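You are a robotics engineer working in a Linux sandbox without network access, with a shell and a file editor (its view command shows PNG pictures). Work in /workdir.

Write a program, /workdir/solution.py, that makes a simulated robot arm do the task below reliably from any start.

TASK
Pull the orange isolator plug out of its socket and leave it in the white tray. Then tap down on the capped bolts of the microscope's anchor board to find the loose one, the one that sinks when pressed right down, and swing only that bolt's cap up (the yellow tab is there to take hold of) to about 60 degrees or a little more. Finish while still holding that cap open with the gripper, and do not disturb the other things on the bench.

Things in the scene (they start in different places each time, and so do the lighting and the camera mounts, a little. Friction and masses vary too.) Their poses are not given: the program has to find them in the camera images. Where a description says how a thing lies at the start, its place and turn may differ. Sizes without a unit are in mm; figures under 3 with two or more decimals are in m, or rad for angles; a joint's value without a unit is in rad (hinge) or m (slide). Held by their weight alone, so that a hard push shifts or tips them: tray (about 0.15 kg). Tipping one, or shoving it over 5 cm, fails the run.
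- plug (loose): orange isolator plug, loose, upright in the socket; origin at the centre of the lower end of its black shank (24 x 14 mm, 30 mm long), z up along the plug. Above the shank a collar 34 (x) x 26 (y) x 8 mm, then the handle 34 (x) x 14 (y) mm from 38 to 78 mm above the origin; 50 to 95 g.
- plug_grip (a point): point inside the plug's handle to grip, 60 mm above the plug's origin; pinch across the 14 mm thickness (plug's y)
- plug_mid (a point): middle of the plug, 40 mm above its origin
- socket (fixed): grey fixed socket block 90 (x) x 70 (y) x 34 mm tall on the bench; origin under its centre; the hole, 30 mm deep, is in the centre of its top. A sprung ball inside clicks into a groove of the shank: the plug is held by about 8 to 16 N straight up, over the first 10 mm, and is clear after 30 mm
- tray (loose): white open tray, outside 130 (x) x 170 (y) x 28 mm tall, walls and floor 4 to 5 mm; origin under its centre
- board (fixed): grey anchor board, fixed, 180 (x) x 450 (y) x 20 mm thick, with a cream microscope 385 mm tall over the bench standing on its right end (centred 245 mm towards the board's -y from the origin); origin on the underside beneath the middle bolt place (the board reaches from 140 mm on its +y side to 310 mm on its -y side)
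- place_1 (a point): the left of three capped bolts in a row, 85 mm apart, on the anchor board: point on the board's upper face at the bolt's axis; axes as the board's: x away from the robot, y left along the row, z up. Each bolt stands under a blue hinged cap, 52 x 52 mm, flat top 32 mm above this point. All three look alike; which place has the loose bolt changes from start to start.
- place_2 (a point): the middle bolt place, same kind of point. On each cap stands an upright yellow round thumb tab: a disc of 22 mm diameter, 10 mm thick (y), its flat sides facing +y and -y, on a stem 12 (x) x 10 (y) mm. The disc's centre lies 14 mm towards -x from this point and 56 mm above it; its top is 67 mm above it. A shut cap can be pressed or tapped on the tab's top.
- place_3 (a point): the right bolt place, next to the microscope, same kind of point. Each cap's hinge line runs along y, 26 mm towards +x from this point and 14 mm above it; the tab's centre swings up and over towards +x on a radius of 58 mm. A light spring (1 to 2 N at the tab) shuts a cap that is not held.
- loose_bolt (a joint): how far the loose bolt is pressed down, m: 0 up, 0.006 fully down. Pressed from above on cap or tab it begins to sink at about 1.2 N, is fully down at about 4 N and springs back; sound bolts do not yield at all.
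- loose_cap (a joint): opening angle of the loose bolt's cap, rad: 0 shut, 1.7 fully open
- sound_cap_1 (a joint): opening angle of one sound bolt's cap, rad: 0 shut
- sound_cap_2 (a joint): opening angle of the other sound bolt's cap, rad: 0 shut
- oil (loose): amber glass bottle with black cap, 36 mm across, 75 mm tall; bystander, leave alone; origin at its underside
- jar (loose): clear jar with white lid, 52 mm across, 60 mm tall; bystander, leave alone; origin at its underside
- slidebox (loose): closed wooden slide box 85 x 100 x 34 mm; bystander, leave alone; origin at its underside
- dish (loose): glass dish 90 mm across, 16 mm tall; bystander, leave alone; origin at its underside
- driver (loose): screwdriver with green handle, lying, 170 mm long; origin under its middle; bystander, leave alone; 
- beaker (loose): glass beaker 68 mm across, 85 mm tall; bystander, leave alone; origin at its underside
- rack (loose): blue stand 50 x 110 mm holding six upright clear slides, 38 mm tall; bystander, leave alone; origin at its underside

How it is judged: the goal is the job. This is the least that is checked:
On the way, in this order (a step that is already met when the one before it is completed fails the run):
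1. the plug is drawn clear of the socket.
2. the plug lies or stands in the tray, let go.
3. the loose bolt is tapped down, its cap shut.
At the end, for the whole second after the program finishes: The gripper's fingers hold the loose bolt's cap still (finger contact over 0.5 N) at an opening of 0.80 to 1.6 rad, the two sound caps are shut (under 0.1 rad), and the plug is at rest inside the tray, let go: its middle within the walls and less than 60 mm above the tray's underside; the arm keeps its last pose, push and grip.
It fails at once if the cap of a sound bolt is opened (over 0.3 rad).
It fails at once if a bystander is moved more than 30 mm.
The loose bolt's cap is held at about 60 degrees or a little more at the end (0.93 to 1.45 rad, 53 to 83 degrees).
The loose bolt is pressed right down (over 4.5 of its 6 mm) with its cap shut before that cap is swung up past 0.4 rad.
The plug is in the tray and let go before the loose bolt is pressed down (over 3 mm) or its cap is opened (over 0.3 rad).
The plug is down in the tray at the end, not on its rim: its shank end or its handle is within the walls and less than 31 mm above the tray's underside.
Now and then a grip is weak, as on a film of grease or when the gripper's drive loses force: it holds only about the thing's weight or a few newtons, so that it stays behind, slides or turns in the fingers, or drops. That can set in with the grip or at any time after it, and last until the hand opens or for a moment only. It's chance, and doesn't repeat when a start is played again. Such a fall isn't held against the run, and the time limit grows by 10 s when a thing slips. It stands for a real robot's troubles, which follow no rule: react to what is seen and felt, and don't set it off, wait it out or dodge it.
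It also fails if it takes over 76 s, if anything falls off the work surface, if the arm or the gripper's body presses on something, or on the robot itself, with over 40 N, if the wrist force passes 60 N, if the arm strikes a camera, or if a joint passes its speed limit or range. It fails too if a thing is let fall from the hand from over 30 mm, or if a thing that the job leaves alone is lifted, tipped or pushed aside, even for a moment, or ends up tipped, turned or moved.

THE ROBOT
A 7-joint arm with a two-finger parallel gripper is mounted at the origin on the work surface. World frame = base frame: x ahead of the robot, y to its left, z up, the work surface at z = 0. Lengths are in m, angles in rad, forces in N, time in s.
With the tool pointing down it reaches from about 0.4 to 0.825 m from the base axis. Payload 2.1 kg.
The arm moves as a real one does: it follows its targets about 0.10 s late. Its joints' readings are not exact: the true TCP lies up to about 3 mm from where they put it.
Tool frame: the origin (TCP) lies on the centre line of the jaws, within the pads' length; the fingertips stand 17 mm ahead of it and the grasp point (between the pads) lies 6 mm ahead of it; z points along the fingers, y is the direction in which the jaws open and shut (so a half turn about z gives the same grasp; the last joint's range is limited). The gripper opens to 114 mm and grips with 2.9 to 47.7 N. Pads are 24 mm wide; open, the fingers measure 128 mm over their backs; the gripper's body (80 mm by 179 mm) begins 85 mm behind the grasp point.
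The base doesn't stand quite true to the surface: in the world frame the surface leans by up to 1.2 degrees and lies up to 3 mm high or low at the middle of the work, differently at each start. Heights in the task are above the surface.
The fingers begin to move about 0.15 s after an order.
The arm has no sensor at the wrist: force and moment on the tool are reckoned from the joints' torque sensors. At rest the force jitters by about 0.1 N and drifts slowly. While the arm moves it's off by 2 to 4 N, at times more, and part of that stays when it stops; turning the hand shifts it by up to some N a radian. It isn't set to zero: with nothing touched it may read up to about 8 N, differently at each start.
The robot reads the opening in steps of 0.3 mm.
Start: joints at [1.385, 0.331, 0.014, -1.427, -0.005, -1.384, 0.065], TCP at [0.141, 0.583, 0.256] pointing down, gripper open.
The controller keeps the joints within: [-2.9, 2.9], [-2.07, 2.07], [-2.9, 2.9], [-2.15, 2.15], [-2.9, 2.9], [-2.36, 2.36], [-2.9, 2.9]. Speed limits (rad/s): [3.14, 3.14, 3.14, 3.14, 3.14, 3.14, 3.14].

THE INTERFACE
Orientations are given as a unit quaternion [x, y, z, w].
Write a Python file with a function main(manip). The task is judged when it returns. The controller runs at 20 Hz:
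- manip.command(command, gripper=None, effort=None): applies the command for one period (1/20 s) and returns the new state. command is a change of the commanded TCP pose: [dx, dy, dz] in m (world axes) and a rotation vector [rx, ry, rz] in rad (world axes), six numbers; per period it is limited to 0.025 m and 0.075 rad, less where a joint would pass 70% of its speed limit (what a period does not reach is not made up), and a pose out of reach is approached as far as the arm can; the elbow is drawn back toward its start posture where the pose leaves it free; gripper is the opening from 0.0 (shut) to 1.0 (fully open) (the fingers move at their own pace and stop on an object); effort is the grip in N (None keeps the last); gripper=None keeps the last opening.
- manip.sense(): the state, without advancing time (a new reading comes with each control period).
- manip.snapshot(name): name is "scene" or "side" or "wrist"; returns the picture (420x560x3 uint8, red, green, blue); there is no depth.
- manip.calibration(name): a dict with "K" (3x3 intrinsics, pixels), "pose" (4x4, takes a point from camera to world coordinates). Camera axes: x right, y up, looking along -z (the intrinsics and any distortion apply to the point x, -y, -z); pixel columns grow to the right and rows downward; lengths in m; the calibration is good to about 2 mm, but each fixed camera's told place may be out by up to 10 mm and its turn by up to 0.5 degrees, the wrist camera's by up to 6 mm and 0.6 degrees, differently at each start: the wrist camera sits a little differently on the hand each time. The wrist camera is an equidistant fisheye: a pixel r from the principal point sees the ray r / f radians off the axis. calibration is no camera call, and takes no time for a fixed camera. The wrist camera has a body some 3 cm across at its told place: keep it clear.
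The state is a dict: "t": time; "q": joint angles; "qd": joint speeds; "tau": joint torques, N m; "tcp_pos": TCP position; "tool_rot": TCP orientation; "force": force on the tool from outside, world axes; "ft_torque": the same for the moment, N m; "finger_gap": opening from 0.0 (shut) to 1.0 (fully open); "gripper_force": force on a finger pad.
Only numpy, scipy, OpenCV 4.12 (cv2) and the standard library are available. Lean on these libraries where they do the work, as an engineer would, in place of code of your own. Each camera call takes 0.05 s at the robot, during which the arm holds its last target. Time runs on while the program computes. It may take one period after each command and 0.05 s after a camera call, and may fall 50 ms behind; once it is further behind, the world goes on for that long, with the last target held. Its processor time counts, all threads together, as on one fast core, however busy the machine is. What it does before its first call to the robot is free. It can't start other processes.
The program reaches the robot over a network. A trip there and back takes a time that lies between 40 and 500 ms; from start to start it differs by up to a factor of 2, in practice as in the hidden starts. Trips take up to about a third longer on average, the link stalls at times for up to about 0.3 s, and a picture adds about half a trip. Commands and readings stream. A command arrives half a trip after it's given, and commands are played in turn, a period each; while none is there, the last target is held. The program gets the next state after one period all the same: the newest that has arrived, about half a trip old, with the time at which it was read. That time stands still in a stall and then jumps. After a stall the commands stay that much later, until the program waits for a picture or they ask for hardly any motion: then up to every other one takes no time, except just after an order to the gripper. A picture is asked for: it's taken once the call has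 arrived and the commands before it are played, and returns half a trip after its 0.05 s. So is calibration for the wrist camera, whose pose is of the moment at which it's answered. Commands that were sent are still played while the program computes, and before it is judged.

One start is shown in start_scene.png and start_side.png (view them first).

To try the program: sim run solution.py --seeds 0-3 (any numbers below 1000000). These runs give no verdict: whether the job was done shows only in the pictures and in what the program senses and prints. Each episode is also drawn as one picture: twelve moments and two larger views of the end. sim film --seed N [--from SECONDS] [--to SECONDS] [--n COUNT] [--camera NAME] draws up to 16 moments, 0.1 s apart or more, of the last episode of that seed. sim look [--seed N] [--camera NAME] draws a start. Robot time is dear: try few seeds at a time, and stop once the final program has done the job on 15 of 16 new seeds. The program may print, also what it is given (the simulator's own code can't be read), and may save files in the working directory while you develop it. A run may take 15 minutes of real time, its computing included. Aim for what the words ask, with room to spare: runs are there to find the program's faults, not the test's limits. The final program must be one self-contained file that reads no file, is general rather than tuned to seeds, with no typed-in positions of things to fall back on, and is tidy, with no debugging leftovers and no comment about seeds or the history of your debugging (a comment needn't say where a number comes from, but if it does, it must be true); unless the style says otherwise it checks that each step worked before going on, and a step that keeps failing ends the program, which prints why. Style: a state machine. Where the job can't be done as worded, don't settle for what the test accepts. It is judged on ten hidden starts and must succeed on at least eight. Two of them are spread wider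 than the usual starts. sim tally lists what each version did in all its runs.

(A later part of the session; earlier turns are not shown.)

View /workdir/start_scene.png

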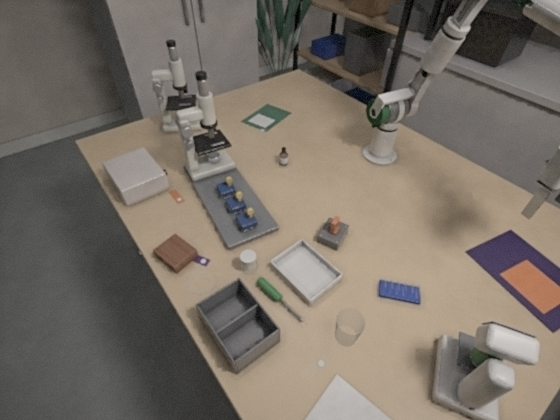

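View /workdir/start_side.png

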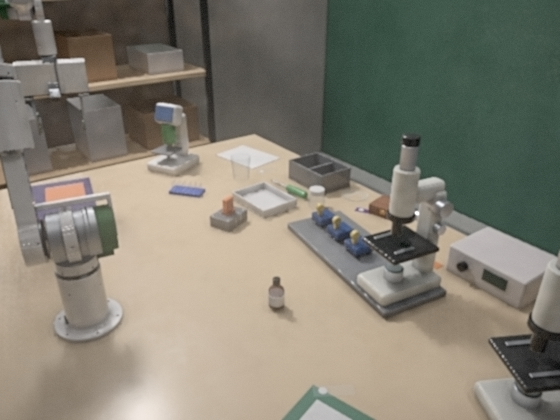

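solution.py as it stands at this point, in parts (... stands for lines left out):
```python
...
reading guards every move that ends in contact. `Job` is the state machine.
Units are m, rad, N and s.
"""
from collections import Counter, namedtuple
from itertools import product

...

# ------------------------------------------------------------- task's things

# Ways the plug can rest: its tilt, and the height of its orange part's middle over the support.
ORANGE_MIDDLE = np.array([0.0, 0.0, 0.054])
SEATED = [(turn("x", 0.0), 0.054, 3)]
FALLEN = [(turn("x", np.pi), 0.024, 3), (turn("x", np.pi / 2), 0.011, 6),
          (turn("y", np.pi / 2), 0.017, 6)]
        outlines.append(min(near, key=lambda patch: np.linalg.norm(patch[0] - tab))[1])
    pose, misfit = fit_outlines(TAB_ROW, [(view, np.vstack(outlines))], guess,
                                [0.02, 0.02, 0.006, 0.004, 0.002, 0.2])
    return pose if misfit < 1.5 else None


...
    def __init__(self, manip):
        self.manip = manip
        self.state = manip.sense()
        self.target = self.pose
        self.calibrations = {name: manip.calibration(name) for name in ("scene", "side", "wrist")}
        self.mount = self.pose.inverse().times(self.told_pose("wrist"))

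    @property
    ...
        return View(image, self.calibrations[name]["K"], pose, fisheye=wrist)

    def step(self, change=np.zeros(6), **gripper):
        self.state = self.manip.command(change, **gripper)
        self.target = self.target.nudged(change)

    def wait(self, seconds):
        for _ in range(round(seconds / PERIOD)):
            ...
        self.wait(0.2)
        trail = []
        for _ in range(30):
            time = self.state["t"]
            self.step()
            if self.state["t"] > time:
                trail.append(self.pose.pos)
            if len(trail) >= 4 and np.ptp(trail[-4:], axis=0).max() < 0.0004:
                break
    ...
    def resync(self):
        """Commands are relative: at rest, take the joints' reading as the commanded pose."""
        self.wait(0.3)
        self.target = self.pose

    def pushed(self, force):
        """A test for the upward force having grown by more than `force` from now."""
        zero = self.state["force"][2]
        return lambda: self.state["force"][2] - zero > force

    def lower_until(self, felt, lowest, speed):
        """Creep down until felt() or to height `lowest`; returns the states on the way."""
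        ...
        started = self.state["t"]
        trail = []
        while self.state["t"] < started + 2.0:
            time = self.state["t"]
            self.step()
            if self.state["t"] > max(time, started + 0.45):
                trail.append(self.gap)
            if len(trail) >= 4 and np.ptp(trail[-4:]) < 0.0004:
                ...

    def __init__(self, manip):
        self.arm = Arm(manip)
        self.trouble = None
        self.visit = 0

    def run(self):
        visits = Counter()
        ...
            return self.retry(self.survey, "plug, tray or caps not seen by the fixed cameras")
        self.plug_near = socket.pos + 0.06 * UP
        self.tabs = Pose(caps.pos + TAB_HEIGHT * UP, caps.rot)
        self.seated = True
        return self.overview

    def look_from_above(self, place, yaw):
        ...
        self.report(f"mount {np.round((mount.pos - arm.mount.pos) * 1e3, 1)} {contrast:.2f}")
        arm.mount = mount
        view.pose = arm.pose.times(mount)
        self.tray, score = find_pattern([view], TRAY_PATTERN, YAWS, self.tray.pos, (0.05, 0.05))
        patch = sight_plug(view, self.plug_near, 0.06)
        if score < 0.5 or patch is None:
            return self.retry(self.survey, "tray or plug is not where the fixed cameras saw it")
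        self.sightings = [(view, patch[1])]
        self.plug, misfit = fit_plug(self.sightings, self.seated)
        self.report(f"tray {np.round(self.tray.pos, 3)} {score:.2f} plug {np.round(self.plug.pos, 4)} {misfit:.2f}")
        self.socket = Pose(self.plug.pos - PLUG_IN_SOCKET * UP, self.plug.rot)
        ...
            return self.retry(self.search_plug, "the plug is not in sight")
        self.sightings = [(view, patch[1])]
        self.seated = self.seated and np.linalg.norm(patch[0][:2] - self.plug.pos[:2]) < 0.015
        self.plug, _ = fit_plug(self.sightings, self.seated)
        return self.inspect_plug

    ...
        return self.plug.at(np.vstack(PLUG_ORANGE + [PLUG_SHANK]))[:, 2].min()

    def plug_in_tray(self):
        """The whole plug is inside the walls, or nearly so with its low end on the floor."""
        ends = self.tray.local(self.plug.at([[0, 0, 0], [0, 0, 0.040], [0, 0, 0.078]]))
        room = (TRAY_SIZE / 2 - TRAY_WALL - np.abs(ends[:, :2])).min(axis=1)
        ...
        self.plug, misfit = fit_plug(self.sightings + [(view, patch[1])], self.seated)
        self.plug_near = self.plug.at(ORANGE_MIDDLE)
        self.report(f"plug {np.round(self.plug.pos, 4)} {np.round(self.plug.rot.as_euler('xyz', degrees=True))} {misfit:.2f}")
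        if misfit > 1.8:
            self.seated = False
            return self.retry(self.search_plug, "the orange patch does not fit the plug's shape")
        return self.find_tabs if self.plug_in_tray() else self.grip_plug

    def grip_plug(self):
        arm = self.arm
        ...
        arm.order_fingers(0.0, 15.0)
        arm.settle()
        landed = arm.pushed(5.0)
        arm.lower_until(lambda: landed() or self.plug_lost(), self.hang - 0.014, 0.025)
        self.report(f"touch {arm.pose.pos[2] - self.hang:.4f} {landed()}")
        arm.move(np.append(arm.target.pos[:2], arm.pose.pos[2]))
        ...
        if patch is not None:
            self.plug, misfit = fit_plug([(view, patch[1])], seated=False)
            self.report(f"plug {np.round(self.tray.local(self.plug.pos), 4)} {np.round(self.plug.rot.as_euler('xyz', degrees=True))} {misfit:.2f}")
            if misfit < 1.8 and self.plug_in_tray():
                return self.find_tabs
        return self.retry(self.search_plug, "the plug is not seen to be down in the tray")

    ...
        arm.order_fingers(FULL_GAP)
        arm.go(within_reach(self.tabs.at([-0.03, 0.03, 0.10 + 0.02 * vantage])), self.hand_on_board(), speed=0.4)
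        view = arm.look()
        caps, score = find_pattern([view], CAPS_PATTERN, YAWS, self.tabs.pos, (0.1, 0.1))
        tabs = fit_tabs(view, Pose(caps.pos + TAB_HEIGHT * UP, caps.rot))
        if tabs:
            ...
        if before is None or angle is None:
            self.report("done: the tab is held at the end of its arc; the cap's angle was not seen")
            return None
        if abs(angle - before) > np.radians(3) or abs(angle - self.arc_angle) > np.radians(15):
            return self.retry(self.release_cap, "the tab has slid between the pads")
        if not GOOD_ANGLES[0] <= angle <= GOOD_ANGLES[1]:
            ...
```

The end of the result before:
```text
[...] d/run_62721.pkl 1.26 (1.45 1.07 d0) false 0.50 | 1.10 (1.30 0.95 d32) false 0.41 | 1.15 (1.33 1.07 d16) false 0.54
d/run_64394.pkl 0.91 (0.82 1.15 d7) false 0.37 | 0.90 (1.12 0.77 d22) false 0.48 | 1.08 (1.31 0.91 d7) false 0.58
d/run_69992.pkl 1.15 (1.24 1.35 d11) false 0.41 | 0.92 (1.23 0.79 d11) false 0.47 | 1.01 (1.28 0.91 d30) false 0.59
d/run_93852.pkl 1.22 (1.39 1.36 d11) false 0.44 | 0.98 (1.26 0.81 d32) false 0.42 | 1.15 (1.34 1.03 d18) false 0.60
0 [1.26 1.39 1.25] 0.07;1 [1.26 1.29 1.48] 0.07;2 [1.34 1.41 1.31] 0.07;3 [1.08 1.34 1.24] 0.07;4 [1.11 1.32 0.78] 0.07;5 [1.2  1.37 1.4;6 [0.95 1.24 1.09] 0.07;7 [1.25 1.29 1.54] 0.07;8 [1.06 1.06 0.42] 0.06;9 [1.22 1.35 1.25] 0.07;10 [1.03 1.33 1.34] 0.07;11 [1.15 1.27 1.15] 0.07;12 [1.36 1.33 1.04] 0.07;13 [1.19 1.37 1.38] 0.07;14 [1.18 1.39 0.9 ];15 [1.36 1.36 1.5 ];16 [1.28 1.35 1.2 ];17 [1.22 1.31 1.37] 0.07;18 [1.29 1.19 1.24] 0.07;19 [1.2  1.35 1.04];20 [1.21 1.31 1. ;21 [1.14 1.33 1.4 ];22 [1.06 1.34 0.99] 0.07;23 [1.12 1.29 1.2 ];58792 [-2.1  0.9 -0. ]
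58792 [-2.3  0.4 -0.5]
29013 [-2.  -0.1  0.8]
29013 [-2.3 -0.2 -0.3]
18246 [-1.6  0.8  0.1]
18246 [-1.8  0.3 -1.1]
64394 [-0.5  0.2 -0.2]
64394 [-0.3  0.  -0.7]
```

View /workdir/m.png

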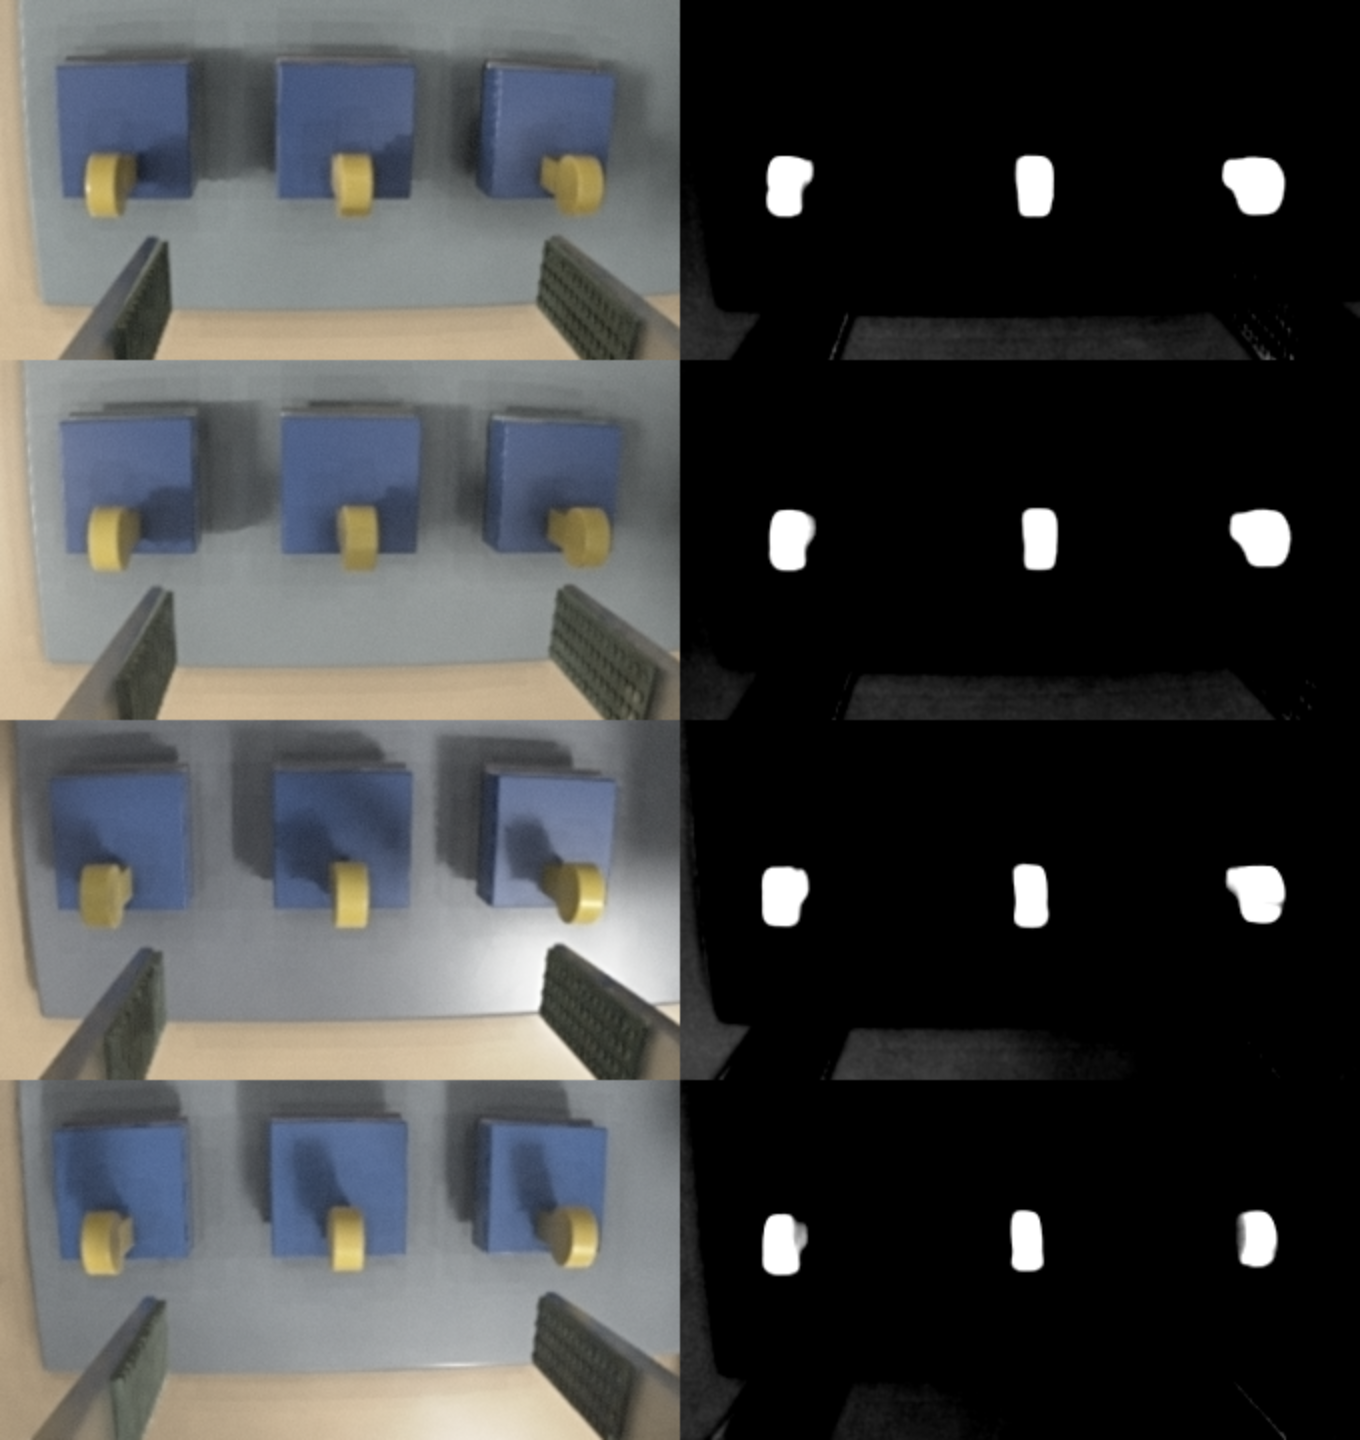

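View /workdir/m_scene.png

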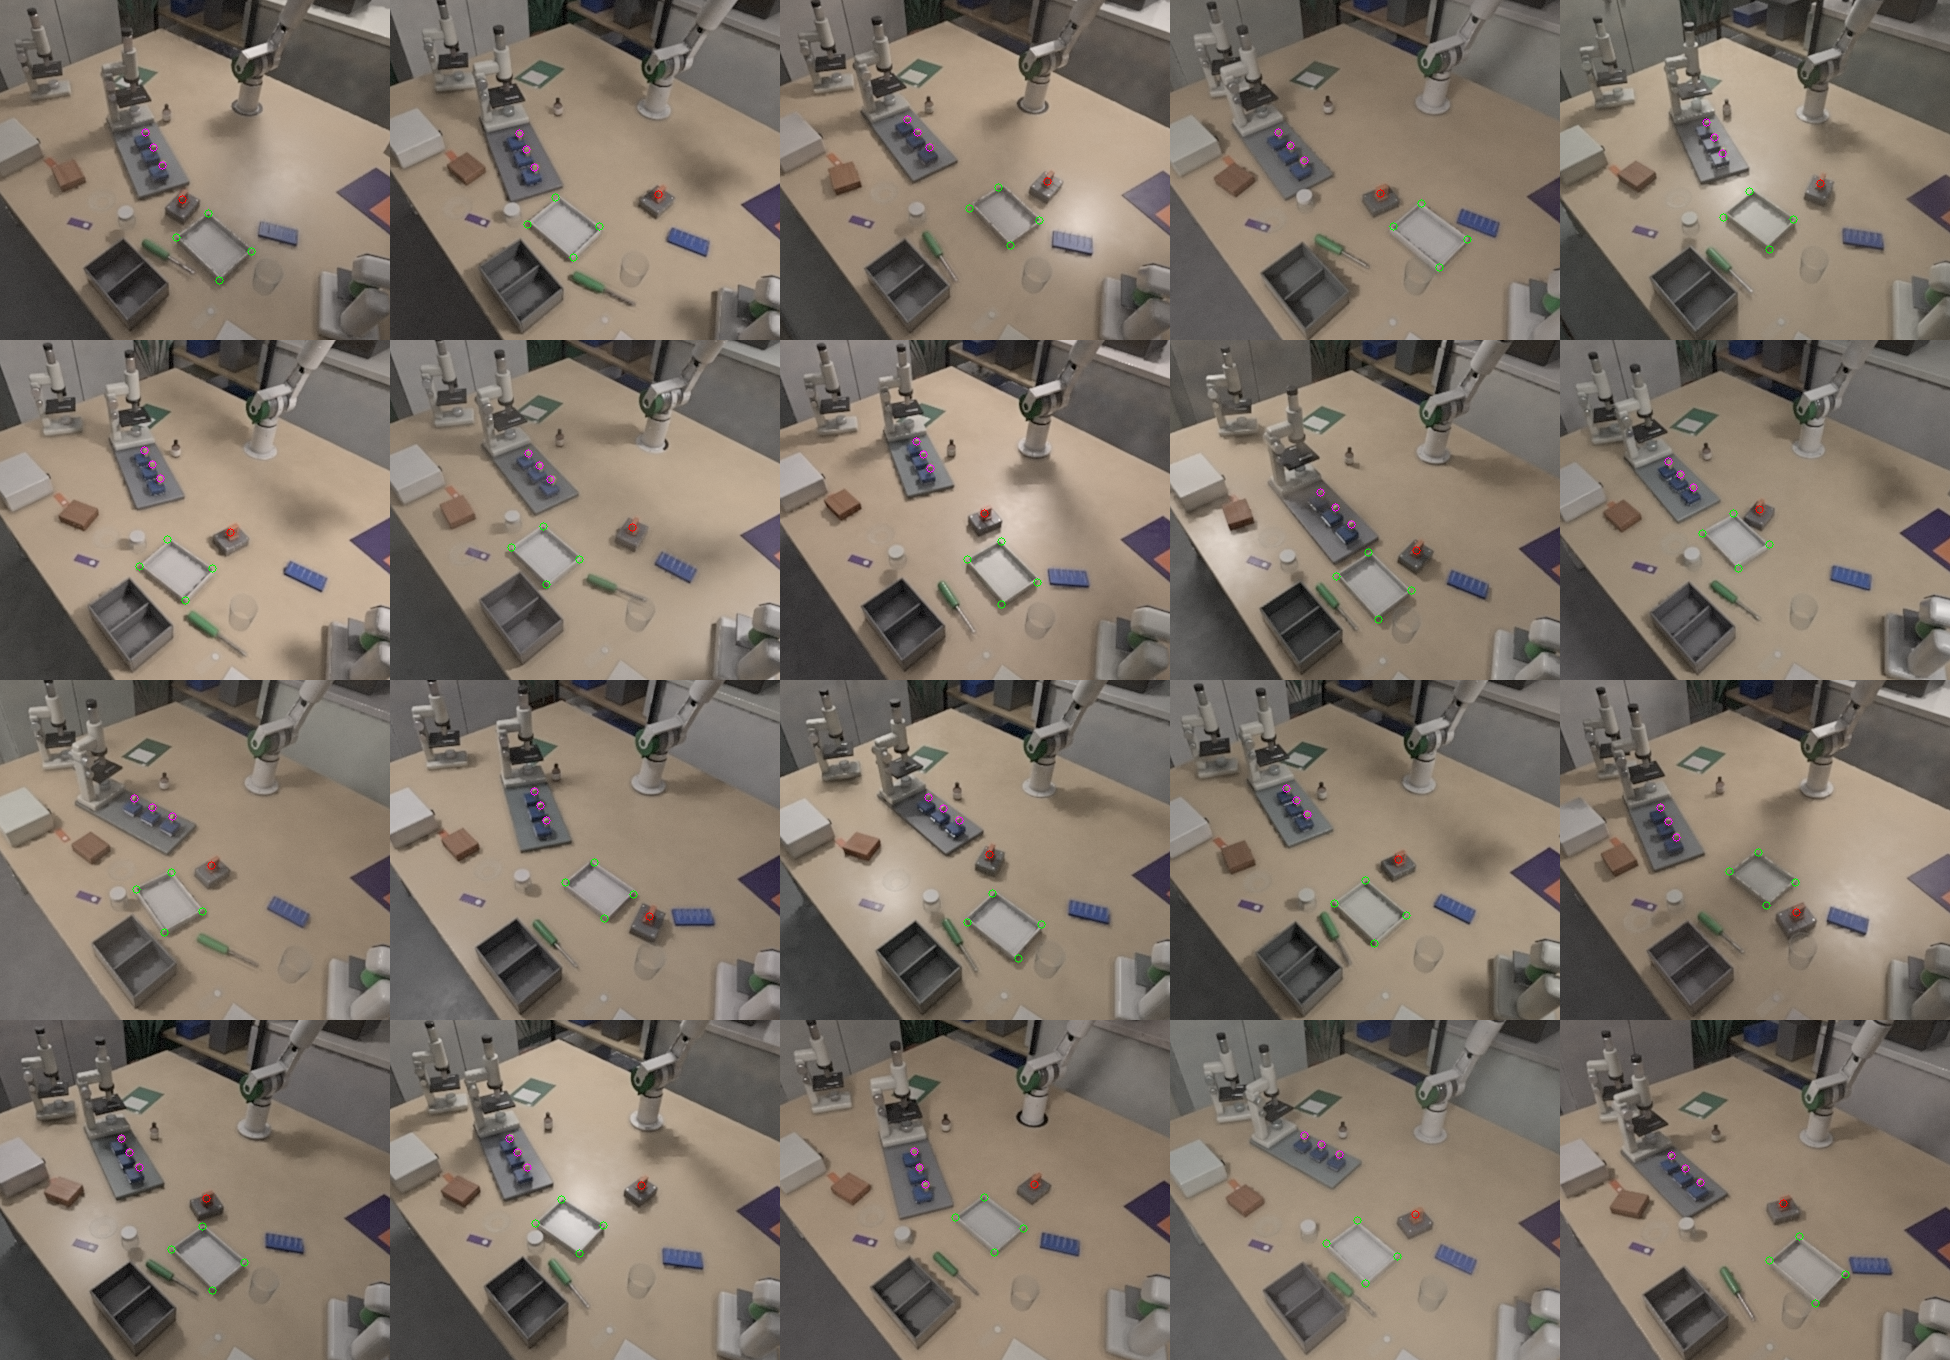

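```bash
cd /workdir; python3 - <<'E'
import re
s=open('solution.py').read()
def rep(a,b):
    global s
    assert s.count(a)==1,a
    s=s.replace(a,b)
for key in ('scores','mount','tray \{','plug \{','touch','tabs \{','height','cap \{before'):
    s,n=re.subn(r' *self\.report\(f"'+key+r'.*\n','',s);assert n,key
rep("from collections import Counter, namedtuple","from collections import Counter, deque, namedtuple")
rep('''        self.target = self.pose
        self.calibrations''','''        self.target = self.pose
        self.upward_forces = deque([self.state["force"][2]] * 4, maxlen=4)
        self.calibrations''')
rep('''        self.state = self.manip.command(change, **gripper)
        self.target = self.target.nudged(change)
''','''        """One control period. True if it brought a new reading, which it does not in a stall."""
        last_time = self.state["t"]
        self.state = self.manip.command(change, **gripper)
        self.target = self.target.nudged(change)
        fresh = self.state["t"] > last_time
        if fresh:
            self.upward_forces.append(self.state["force"][2])
        return fresh
''')
rep('''            time = self.state["t"]
            self.step()
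            if self.state["t"] > time:
''','''            if self.step():
''')
rep('''            time = self.state["t"]
            self.step()
            if self.state["t"] > max(time, started + 0.45):
''','''            if self.step() and self.state["t"] > started + 0.45:
''')
rep('''        """A test for the upward force having grown by more than `force` from now."""
        zero = self.state["force"][2]
        return lambda: self.state["force"][2] - zero > force
''','''        """A test for the upward force having grown by over `force`, two readings running."""
        zero = np.mean(self.upward_forces)
        return lambda: min(self.upward_forces[-1], self.upward_forces[-2]) - zero > force
''')
rep("self.hang - 0.014, 0.025)","self.hang - 0.014, 0.02)")
rep("self.tray.pos, (0.05, 0.05))","self.tray.pos, (0.06, 0.06))")
rep("sight_plug(view, self.plug_near, 0.06)","sight_plug(view, self.plug_near, 0.09)")
rep("self.plug, misfit = fit_plug(self.sightings, self.seated)","self.plug, _ = fit_plug(self.sightings, self.seated)")
rep("caps, score = find_pattern([view], CAPS","caps, _ = find_pattern([view], CAPS")
rep("abs(angle - before) > np.radians(3) or abs","abs(angle - before) > np.radians(1.8) or abs")
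rep('''        self.trouble = None
        self.visit = 0
''','''        self.visit = 0              # how often the current state has been entered
        self.trouble = None         # why the last step failed
        self.pad_views = []         # wrist pictures of the open fingers
        self.socket = self.tray = self.plug = self.tabs = None
        self.plug_near = None       # where to look for the plug
        self.sightings = []         # (view, outline) of the plug as it now rests
        self.seated = True          # the plug is still in its socket
        self.opening = None         # finger opening that clears the plug
        self.hang = None            # from the TCP down to the held plug's lowest point
        self.held_middle = None     # the held plug's middle in the tool frame
        self.loose = None           # index of the loose bolt
        self.loose_height = None    # height of its tab's centre
        self.arc_angle = 0.0        # how far the hand has gone along the tab's arc
''')
rep('''        self.seated = True
        return self.overview''','''        return self.overview''')
rep('''            if misfit < 1.8 and self.plug_in_tray():
''','''            if misfit < MAX_MISFIT and self.plug_in_tray():
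                self.report("the plug is down in the tray")
''')
rep("if misfit > 1.8:","if misfit > MAX_MISFIT:")
rep("misfit < 1.5 else","misfit < MAX_MISFIT else")
rep("# Ways the plug can rest: its tilt, and the height of its orange part's middle over the support.\nORANGE_MIDDLE = np.array([0.0, 0.0, 0.054])\n","MAX_MISFIT = 1.8            # pixels between an outline and the shape fitted to it\nORANGE_MIDDLE = np.array([0.0, 0.0, 0.054])\n# Ways the plug can rest: (tilt, height of ORANGE_MIDDLE, number of headings to try).\n")
rep('''        return self.find_tabs if self.plug_in_tray() else self.grip_plug
''','''        if self.plug_in_tray():
            self.report("the plug has come to rest down in the tray")
            return self.find_tabs
        return self.grip_plug
''')
rep('''"""The whole plug is inside the walls, or nearly so with its low end on the floor."""''','''"""The plug's middle is well inside the walls, and its low end is below the rim."""''')
open('solution.py','w').write(s)
E
sed -n '/^# -* arm/,$p' solution.py; awk 'length>100' solution.py
```

```bash
cd /workdir; cat solution.py dbg_tail.py > dbg.py; sim run dbg.py --seeds 9,19
```

```text
# ----------------------------------------------------------------------- arm

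class Arm:
    """Smooth moves, guarded moves, the gripper and the cameras."""

    def __init__(self, manip):
        self.manip = manip
        self.state = manip.sense()
        self.target = self.pose
        self.upward_forces = deque([self.state["force"][2]] * 4, maxlen=4)
        self.calibrations = {name: manip.calibration(name) for name in ("scene", "side", "wrist")}
        self.mount = self.pose.inverse().times(self.told_pose("wrist"))

    @property
    def pose(self):
        return Pose(np.array(self.state["tcp_pos"]), Rotation.from_quat(self.state["tool_rot"]))

    @property
    def gap(self):
        return self.state["finger_gap"] * FULL_GAP

    @property
    def pad_force(self):
        return self.state["gripper_force"]

    def told_pose(self, name):
        matrix = np.asarray(self.calibrations[name]["pose"])
        return Pose(matrix[:3, 3], Rotation.from_matrix(matrix[:3, :3]))

    def look(self, name="wrist"):
        image = self.manip.snapshot(name)
        self.state = self.manip.sense()
        wrist = name == "wrist"
        pose = self.pose.times(self.mount) if wrist else self.told_pose(name)
        return View(image, self.calibrations[name]["K"], pose, fisheye=wrist)

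    def step(self, change=np.zeros(6), **gripper):
        """One control period. True if it brought a new reading, which it does not in a stall."""
        last_time = self.state["t"]
        self.state = self.manip.command(change, **gripper)
        self.target = self.target.nudged(change)
        fresh = self.state["t"] > last_time
        if fresh:
            self.upward_forces.append(self.state["force"][2])
        return fresh

    def wait(self, seconds):
        for _ in range(round(seconds / PERIOD)):
            self.step()

    def settle(self):
        """Wait until the arm has come to rest."""
        self.wait(0.2)
        trail = []
        for _ in range(30):
            if self.step():
                trail.append(self.pose.pos)
            if len(trail) >= 4 and np.ptp(trail[-4:], axis=0).max() < 0.0004:
                break

    def follow(self, path, seconds, stop=None):
        """Ease along path(0..1) -> Pose. False if `stop` ended it early."""
        count = max(4, int(np.ceil(seconds / PERIOD)))
        for share in (1 - np.cos(np.pi * np.arange(1, count + 1) / count)) / 2:
            pos, rot = path(share)
            self.step(np.append(pos - self.target.pos, (rot * self.target.rot.inv()).as_rotvec()))
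            if stop and stop():
                return False
        return True

    def move(self, pos, rot=None, speed=0.3, stop=None):
        """Move in a straight line with the given peak speed."""
        start = self.target
        spin = np.zeros(3) if rot is None else (rot * start.rot.inv()).as_rotvec()
        change = np.append(pos - start.pos, spin)
        length = np.linalg.norm(change[:3])
        seconds = max(np.pi / 2 * length / speed, np.pi / 2 * np.linalg.norm(spin) / 1.2,
                      np.pi * np.sqrt(length / 2 / 1.0))
        return self.follow(lambda share: start.nudged(share * change), seconds, stop)

    def rise_to(self, height, **options):
        return self.move(np.append(self.target.pos[:2], max(height, self.target.pos[2])), **options)

    def go(self, pos, rot=None, **options):
        """Move through free space and come to rest."""
        self.move(pos, rot, **options)
        self.settle()
        if np.linalg.norm(self.pose.pos - self.target.pos) > 0.003:
            self.resync()

    def resync(self):
        """Commands are relative: at rest, take the joints' reading as the commanded pose."""
        self.wait(0.3)
        self.target = self.pose

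    def pushed(self, force):
        """A test for the upward force having grown by over `force`, two readings running."""
        zero = np.mean(self.upward_forces)
        return lambda: min(self.upward_forces[-1], self.upward_forces[-2]) - zero > force

    def lower_until(self, felt, lowest, speed):
        """Creep down until felt() or to height `lowest`; returns the states on the way."""
        states = []
        patience = 10
        while patience and not felt():
            drop = np.clip(self.target.pos[2] - lowest, 0, speed * PERIOD)
            patience -= drop < 1e-6
            self.step(np.array([0, 0, -drop, 0, 0, 0]))
            states.append(self.state)
        return states

    def order_fingers(self, gap, effort=None):
        self.step(gripper=gap / FULL_GAP, effort=effort)

    def set_fingers(self, gap, effort=None):
        """Order an opening and wait until the fingers have stopped."""
        self.order_fingers(gap, effort)
        started = self.state["t"]
        trail = []
        while self.state["t"] < started + 2.0:
            if self.step() and self.state["t"] > started + 0.45:
                trail.append(self.gap)
            if len(trail) >= 4 and np.ptp(trail[-4:]) < 0.0004:
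                break


# ----------------------------------------------------------------------- job

OVERVIEW_HEIGHT = 0.25
CARRY_CLEARANCE = 0.095     # under the carried plug; the tallest bystander is 85 mm
TRAVEL_HEIGHT = 0.16
PLUG_EFFORT = 40.0
TAP_SPEED = 0.008
TAP_PAD_FORCE = 4.0         # on each of the two fingertips; the bolt is right down at 4 N in all
TAB_OPENING = 0.034
TAB_AHEAD = 0.002           # the gripped tab's centre ahead of the TCP
TAB_EFFORT = 10.0           # light, so that the round tab can turn between the pads
HOLD_EFFORT = 30.0
GOAL_ANGLE = np.radians(66)
TAB_CREEP = np.radians(3)   # what the cap falls behind the hand as the tab turns in the grip
GOOD_ANGLES = np.radians([61, 76])
MAX_VISITS = 5


class Job:
    """Each state is a method that does one step, checks it and returns the next state."""

    def __init__(self, manip):
        self.arm = Arm(manip)
        self.visit = 0              # how often the current state has been entered
        self.trouble = None         # why the last step failed
        self.pad_views = []         # wrist pictures of the open fingers
        self.socket = self.tray = self.plug = self.tabs = None
        self.plug_near = None       # where to look for the plug
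        self.sightings = []         # (view, outline) of the plug as it now rests
        self.seated = True          # the plug is still in its socket
        self.opening = None         # finger opening that clears the plug
        self.hang = None            # from the TCP down to the held plug's lowest point
        self.held_middle = None     # the held plug's middle in the tool frame
        self.loose = None           # index of the loose bolt
        self.loose_height = None    # height of its tab's centre
        self.arc_angle = 0.0        # how far the hand has gone along the tab's arc

    def run(self):
        visits = Counter()
        state = self.survey
        while state:
            visits[state] += 1
            self.visit = visits[state]
            if self.visit > MAX_VISITS:
                print(f"giving up at {state.__name__}: {self.trouble}")
                return
            state = state()

    def report(self, text):
        print(f"{self.arm.state['t']:5.1f} s  {text}")

    def retry(self, state, trouble):
        self.trouble = trouble
        self.report(trouble)
        return state

    def vantage(self):
        """0, then 1, then -1: a state that is tried again looks from another side."""
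        return (0, 1, -1)[(self.visit - 1) % 3]

    # -- finding things

    def survey(self):
        """Rough places of plug, tray and caps from the fixed cameras."""
        arm = self.arm
        views = [arm.look("scene"), arm.look("side")]
        self.pad_views = [arm.look()]
        socket, socket_score = find_pattern(views, SOCKET_PATTERN, [0.0])
        self.tray, tray_score = find_pattern(views, TRAY_PATTERN, YAWS[::3])
        caps, caps_score = find_pattern(views, CAPS_PATTERN, YAWS)
        if min(socket_score, tray_score, caps_score) < 0.3:
            return self.retry(self.survey, "plug, tray or caps not seen by the fixed cameras")
        self.plug_near = socket.pos + 0.06 * UP
        self.tabs = Pose(caps.pos + TAB_HEIGHT * UP, caps.rot)
        return self.overview

    def look_from_above(self, place, yaw):
        """A wrist picture of `place` from high up."""
        self.arm.rise_to(TRAVEL_HEIGHT)
        self.arm.order_fingers(FULL_GAP)
        yaw = outward(yaw, place) + 0.4 * self.vantage()
        eye = np.append(place[:2], OVERVIEW_HEIGHT) - turn("z", yaw).apply([0.02, 0, 0])
        self.arm.go(within_reach(eye), pointing_down(yaw), speed=0.4)
        return self.arm.look()

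    def overview(self):
        """Calibrate the wrist camera, then find tray and plug with it."""
        arm = self.arm
        view = self.look_from_above((self.plug_near + self.tray.pos) / 2,
                                    heading(self.plug_near - self.tray.pos) + np.pi / 2)
        self.pad_views.append(view)
        mount, contrast = fit_mount(self.pad_views, arm.mount, arm.gap)
        if contrast < 0.12:
            return self.retry(self.survey, "the finger pads are not distinct in the wrist camera")
        arm.mount = mount
        view.pose = arm.pose.times(mount)
        self.tray, score = find_pattern([view], TRAY_PATTERN, YAWS, self.tray.pos, (0.06, 0.06))
        patch = sight_plug(view, self.plug_near, 0.09)
        if score < 0.5 or patch is None:
            return self.retry(self.survey, "tray or plug is not where the fixed cameras saw it")
        self.sightings = [(view, patch[1])]
        self.plug, _ = fit_plug(self.sightings, self.seated)
        self.socket = Pose(self.plug.pos - PLUG_IN_SOCKET * UP, self.plug.rot)
        arm.resync()
        return self.inspect_plug

    def search_plug(self):
        """Find the plug again after it was lost."""
        arm = self.arm
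        view = self.look_from_above(self.plug_near, heading(self.plug_near))
        tray, score = find_pattern([view], TRAY_PATTERN, YAWS, self.tray.pos, (0.04, 0.04))
        if score > 0.9:
            self.tray = tray
        patch = sight_plug(view, self.plug_near, 0.25)
        if patch is None:
            found, _ = find_pattern([arm.look("scene"), arm.look("side")], PLUG_PATTERN, [0.0],
                                    self.plug_near, (0.3, 0.3))
            self.plug_near = found.pos + 0.03 * UP
            return self.retry(self.search_plug, "the plug is not in sight")
        self.sightings = [(view, patch[1])]
        self.seated = self.seated and np.linalg.norm(patch[0][:2] - self.plug.pos[:2]) < 0.015
        self.plug, _ = fit_plug(self.sightings, self.seated)
        return self.inspect_plug

    # -- the plug

    def plug_grasp(self):
        """Tool pose and finger opening for the plug as it now rests."""
        across, thickness, axis = self.plug.rot.as_matrix().T
        if abs(axis[2]) > 0.8:
            options = [(0.060 if axis[2] > 0 else 0.015, thickness, 0.014)]
        else:
            side = np.cross(axis, UP) / np.hypot(*axis[:2])
            width = 0.034 * abs(side @ across) + 0.014 * abs(side @ thickness)
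            options = [(along, side, width) for along in (0.054, 0.068, 0.014)]
            if abs(axis[2]) < 0.3:
                options.append((0.039, axis, 0.078))
        grasps = []
        for along, jaws, width in options:
            pos = self.plug.at([0, 0, along]) + GRASP_AHEAD * UP
            pos[2] = max(pos[2], self.plug_lowest() + TIP_AHEAD + 0.003)
            rot = pointing_down(outward(heading(jaws) + np.pi / 2, pos))
            grasps.append((Pose(pos, rot), width + (0.024 if self.seated else 0.016)))
        return max(grasps, key=lambda grasp: min(self.finger_room(*grasp), 0.004))

    def finger_room(self, grasp, opening):
        """Distance from the open fingertips to the socket and the tray's walls."""
        tips = grasp.at([[x, side * (opening / 2 + y), TIP_AHEAD] for side in (-1, 1)
                         for x in (-0.012, 0.0, 0.012) for y in (0.0, 0.004, 0.008)])
        at_socket, at_tray = self.socket.local(tips), self.tray.local(tips)
        off_socket = (np.abs(at_socket[:, :2]) - SOCKET_SIZE / 2).max(axis=1)
        off_wall = np.abs((np.abs(at_tray[:, :2]) - (TRAY_SIZE - TRAY_WALL) / 2).max(axis=1))
        return min(np.maximum(off_socket, at_socket[:, 2] - SOCKET_HEIGHT).min(),
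                   np.maximum(off_wall - TRAY_WALL, at_tray[:, 2] - TRAY_HEIGHT).min())

    def plug_lowest(self):
        return self.plug.at(np.vstack(PLUG_ORANGE + [PLUG_SHANK]))[:, 2].min()

    def plug_in_tray(self):
        """The plug's middle is well inside the walls, and its low end is below the rim."""
        ends = self.tray.local(self.plug.at([[0, 0, 0], [0, 0, 0.040], [0, 0, 0.078]]))
        room = (TRAY_SIZE / 2 - TRAY_WALL - np.abs(ends[:, :2])).min(axis=1)
        low_end = 0 if ends[0, 2] < ends[2, 2] else 2
        return room[1] > 0.012 and room[low_end] > 0.0 and ends[low_end, 2] < TRAY_HEIGHT

    def inspect_plug(self):
        """A close picture, fitted together with the one from above."""
        arm = self.arm
        grasp, _ = self.plug_grasp()
        eye = grasp.at([-0.015, 0, 0])
        eye[2] = max(eye[2] + 0.055, 0.12)
        arm.go(within_reach(eye), grasp.rot)
        view = arm.look()
        patch = sight_plug(view, self.plug.at(ORANGE_MIDDLE), 0.04)
        if patch is None:
            return self.retry(self.search_plug, "the plug is not in the close picture")
        self.plug, misfit = fit_plug(self.sightings + [(view, patch[1])], self.seated)
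        self.plug_near = self.plug.at(ORANGE_MIDDLE)
        if misfit > MAX_MISFIT:
            self.seated = False
            return self.retry(self.search_plug, "the orange patch does not fit the plug's shape")
        if self.plug_in_tray():
            self.report("the plug has come to rest down in the tray")
            return self.find_tabs
        return self.grip_plug

    def grip_plug(self):
        arm = self.arm
        grasp, opening = self.plug_grasp()
        arm.order_fingers(opening)
        arm.go(grasp.pos + 0.04 * UP, grasp.rot)
        blocked = arm.pushed(8.0)
        if not arm.move(grasp.pos, speed=0.06 if self.seated else 0.025,
                        stop=lambda: arm.pad_force > 1.0 or blocked()):
            arm.move(arm.pose.pos + 0.002 * UP)
            if arm.pose.pos[2] > grasp.pos[2] + 0.013:
                return self.retry(self.search_plug, "the fingers met something beside the plug")
        arm.set_fingers(0.0, PLUG_EFFORT)
        if not 0.010 < arm.gap < 0.042:
            arm.set_fingers(opening)
            return self.retry(self.search_plug, "the fingers missed the plug")
        if arm.pad_force < PLUG_EFFORT / 2:
            arm.set_fingers(opening)
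            arm.rise_to(grasp.pos[2] + 0.04)
            return self.retry(self.grip_plug, "the grip on the plug is weak")
        self.opening = opening
        self.hang = arm.pose.pos[2] - self.plug_lowest()
        self.held_middle = grasp.local(self.plug.at([0, 0, 0.040]))
        return self.pull_plug

    def plug_lost(self):
        return self.arm.gap < 0.008

    def pull_plug(self):
        arm = self.arm
        if not (arm.move(arm.target.pos + 0.035 * UP, speed=0.06, stop=self.plug_lost)
                and arm.rise_to(CARRY_CLEARANCE + self.hang, speed=0.2, stop=self.plug_lost)):
            return self.retry(self.search_plug, "the plug slipped out while being lifted")
        return self.carry_plug

    def carry_plug(self):
        arm = self.arm
        above = self.tray.pos - arm.target.rot.apply(self.held_middle)
        above[2] = arm.target.pos[2]
        carried = (arm.move(above, speed=0.25, stop=self.plug_lost)
                   and arm.move(np.append(above[:2], self.hang + 0.042), speed=0.15,
                                stop=self.plug_lost))
        self.plug_near = np.append(arm.pose.pos[:2], 0.03)
        if not carried:
            return self.retry(self.search_plug, "the plug slipped out on the way")
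        return self.set_plug_down

    def set_plug_down(self):
        arm = self.arm
        self.seated = False
        arm.order_fingers(0.0, 15.0)
        arm.settle()
        landed = arm.pushed(5.0)
        arm.lower_until(lambda: landed() or self.plug_lost(), self.hang - 0.014, 0.02)
        arm.move(np.append(arm.target.pos[:2], arm.pose.pos[2]))
        arm.set_fingers(self.opening)
        arm.rise_to(0.13, speed=0.15)
        return self.check_tray

    def check_tray(self):
        arm = self.arm
        arm.order_fingers(FULL_GAP)
        arm.go(within_reach(arm.target.at([-0.02, 0, -0.02])))
        view = arm.look()
        patch = sight_plug(view, self.tray.pos + 0.04 * UP, 0.12)
        if patch is not None:
            self.plug, misfit = fit_plug([(view, patch[1])], seated=False)
            if misfit < MAX_MISFIT and self.plug_in_tray():
                self.report("the plug is down in the tray")
                return self.find_tabs
        return self.retry(self.search_plug, "the plug is not seen to be down in the tray")

    # -- the bolts

    def tab(self, index):
        return Pose(self.tabs.at(TAB_OFFSETS[index]), self.tabs.rot)

    def hand_on_board(self):
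        """Jaws along the row of caps, wrist camera on the hinges' side."""
        return pointing_down(heading(self.tabs.rot.apply([1, 0, 0])))

    def find_tabs(self):
        """Look at the row from its left, well away from the microscope, then from close by."""
        arm = self.arm
        vantage = self.vantage()
        arm.rise_to(TRAVEL_HEIGHT)
        arm.order_fingers(FULL_GAP)
        arm.go(within_reach(self.tabs.at([-0.03, 0.03, 0.10 + 0.02 * vantage])), self.hand_on_board(), speed=0.4)
        view = arm.look()
        caps, _ = find_pattern([view], CAPS_PATTERN, YAWS, self.tabs.pos, (0.1, 0.1))
        tabs = fit_tabs(view, Pose(caps.pos + TAB_HEIGHT * UP, caps.rot))
        if tabs:
            self.tabs = tabs
            arm.go(self.tabs.at([-0.02 - 0.01 * vantage, 0, 0.05]), self.hand_on_board())
            tabs = fit_tabs(arm.look(), self.tabs)
        if not tabs:
            return self.retry(self.find_tabs, "the three yellow tabs are not made out")
        self.tabs = tabs
        return self.tap_bolts

    def tap(self, index):
        """Press a tab with the shut fingertips.

        Returns how far it sank between first touch and hard stop, and the height of the
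        tab's centre at that stop; None if no hard stop was met.
        """
        arm = self.arm
        touch = self.tab(index).pos + (TAB_RADIUS + TIP_AHEAD) * UP
        arm.move(touch + 0.014 * UP, self.hand_on_board(), speed=0.2)
        arm.go(touch + 0.006 * UP)
        blocked = arm.pushed(12.0)
        states = arm.lower_until(lambda: arm.pad_force > TAP_PAD_FORCE or blocked(),
                                 touch[2] - BOLT_TRAVEL - 0.010, TAP_SPEED)
        stopped = arm.pad_force > TAP_PAD_FORCE or blocked()
        arm.move(touch + 0.014 * UP)
        heights = [state["tcp_pos"][2] for state in states if state["gripper_force"] > 0.2]
        if not (stopped and heights):
            return None
        return heights[0] - heights[-1], heights[-1] - TAB_RADIUS - TIP_AHEAD

    def tap_bolts(self):
        """Tap one bolt after the other until one sinks."""
        self.arm.set_fingers(0.0, 20.0)
        for index in range(3):
            result = self.tap(index)
            if result is None:
                return self.retry(self.find_tabs, f"the tap at place {index + 1} met nothing")
            sink, pressed_height = result
            self.report(f"the bolt at place {index + 1} gives by {sink * 1000:.1f} mm")
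            if abs(sink - BOLT_TRAVEL) < 0.003:
                self.loose = index
                self.loose_height = pressed_height + BOLT_TRAVEL + 0.001
                return self.grip_tab
        return self.retry(self.find_tabs, "no bolt sank")

    # -- the cap

    def loose_tab(self):
        """Pose of the loose bolt's shut tab, at the height that the tap measured."""
        tab = self.tab(self.loose)
        return Pose(np.append(tab.pos[:2], self.loose_height), tab.rot)

    def on_arc(self, angle):
        """Tool pose that holds the loose bolt's tab at an opening.

        The hand leans along with the cap by half its angle, so that the tab turns less in
        the grip; far from the base it leans less, to stay within reach.
        """
        tab = self.loose_tab()
        lean = angle * np.interp(np.hypot(*tab.pos[:2]), (0.58, 0.72), (0.47, 0.15))
        rot = tab.rot * turn("y", lean) * turn("x", np.pi)
        return Pose(tab.at(swung(angle).pos) - rot.apply([0, 0, TAB_AHEAD]), rot)

    def tab_lost(self):
        return self.arm.gap < 0.6 * TAB_THICKNESS

    def swing_to(self, angle):
        """Follow the tab's arc to an opening. False if the tab slipped out."""
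        start = self.arc_angle

        def path(share):
            self.arc_angle = start + share * (angle - start)
            return self.on_arc(self.arc_angle)

        return self.arm.follow(path, 0.6 + 1.6 * abs(angle - start), self.tab_lost)

    def grip_tab(self):
        arm = self.arm
        grasp = self.on_arc(0.0)
        above = grasp.pos + 0.038 * UP
        arm.order_fingers(TAB_OPENING)
        arm.rise_to(above[2])
        arm.go(above, grasp.rot, speed=0.2)
        if not arm.move(grasp.pos, speed=0.06, stop=arm.pushed(10.0)):
            return self.retry(self.find_tabs, "the fingers met something above the tab")
        arm.set_fingers(0.0, TAB_EFFORT)
        if abs(arm.gap - TAB_THICKNESS) > 0.004:
            arm.set_fingers(TAB_OPENING)
            return self.retry(self.find_tabs, "the fingers missed the tab")
        self.arc_angle = 0.0
        if arm.pad_force < TAB_EFFORT / 2:
            return self.retry(self.release_cap, "the grip on the tab is weak")
        return self.swing_cap

    def swing_cap(self):
        if not self.swing_to(GOAL_ANGLE + TAB_CREEP):
            return self.retry(self.release_cap, "the tab slipped out")
        return self.check_cap

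    def seen_angle(self):
        neighbour = self.tab(0 if self.loose == 1 else 1)
        return cap_angle(self.arm.look(), self.tab(self.loose), neighbour)

    def check_cap(self):
        """Grip harder, and see that the cap stands still at the right opening."""
        arm = self.arm
        arm.settle()
        arm.order_fingers(0.0, HOLD_EFFORT)
        before = self.seen_angle()
        arm.wait(0.5)
        angle = self.seen_angle()
        if self.tab_lost() or arm.pad_force < HOLD_EFFORT / 2:
            return self.retry(self.release_cap, "the grip on the tab gave way")
        if before is None or angle is None:
            self.report("done: the tab is held at the end of its arc; the cap's angle was not seen")
            return None
        if abs(angle - before) > np.radians(1.8) or abs(angle - self.arc_angle) > np.radians(15):
            return self.retry(self.release_cap, "the tab has slid between the pads")
        if not GOOD_ANGLES[0] <= angle <= GOOD_ANGLES[1]:
            arm.order_fingers(0.0, TAB_EFFORT)
            self.swing_to(self.arc_angle + 0.7 * (GOAL_ANGLE - angle))
            return self.retry(self.check_cap, f"the cap stood at {np.degrees(angle):.0f} degrees")
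        self.report(f"done: holding the cap open at {np.degrees(angle):.0f} degrees")
        return None

    def release_cap(self):
        """Bring a cap that is still held most of the way down, and let go for a fresh grip."""
        if not self.tab_lost():
            self.arm.order_fingers(0.0, TAB_EFFORT)
            self.swing_to(min(self.arc_angle, np.radians(15)))
        self.arm.set_fingers(TAB_OPENING)
        return self.grip_tab


def main(manip):
    Job(manip).run()
        arm.go(within_reach(self.tabs.at([-0.03, 0.03, 0.10 + 0.02 * vantage])), self.hand_on_board(), speed=0.4)
<stdin>:7: SyntaxWarning: invalid escape sequence '\{'
<stdin>:7: SyntaxWarning: invalid escape sequence '\{'
<stdin>:7: SyntaxWarning: invalid escape sequence '\{'
<stdin>:7: SyntaxWarning: invalid escape sequence '\{'
```

```text
seed 9: ran (41.63 s, 0.58 s of it while the program computed)
  peaks (forces smoothed over 0.04 s; joint_speed as a share of its limit): {'wrist_N': 15.84, 'joint_speed': 0.4}
  printed:
     20.7 s  the plug is down in the tray
     29.8 s  the bolt at place 1 gives by 0.5 mm
     33.5 s  the bolt at place 2 gives by 6.7 mm
     40.0 s  done: holding the cap open at 67 degrees
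    tag 69992
seed 19: ran (45.31 s, 0.51 s of it while the program computed)
  peaks (forces smoothed over 0.04 s; joint_speed as a share of its limit): {'wrist_N': 22.25, 'joint_speed': 0.27}
  printed:
     19.4 s  the plug is down in the tray
     29.4 s  the bolt at place 1 gives by 0.5 mm
     32.8 s  the bolt at place 2 gives by 0.5 mm
     37.0 s  the bolt at place 3 gives by 6.9 mm
     43.5 s  done: holding the cap open at 64 degrees
    tag 92352
seed 9 drawn, picture: /workdir/pics/film_18_9.png
seed 19 drawn, picture: /workdir/pics/film_18_19.png
2 run
```

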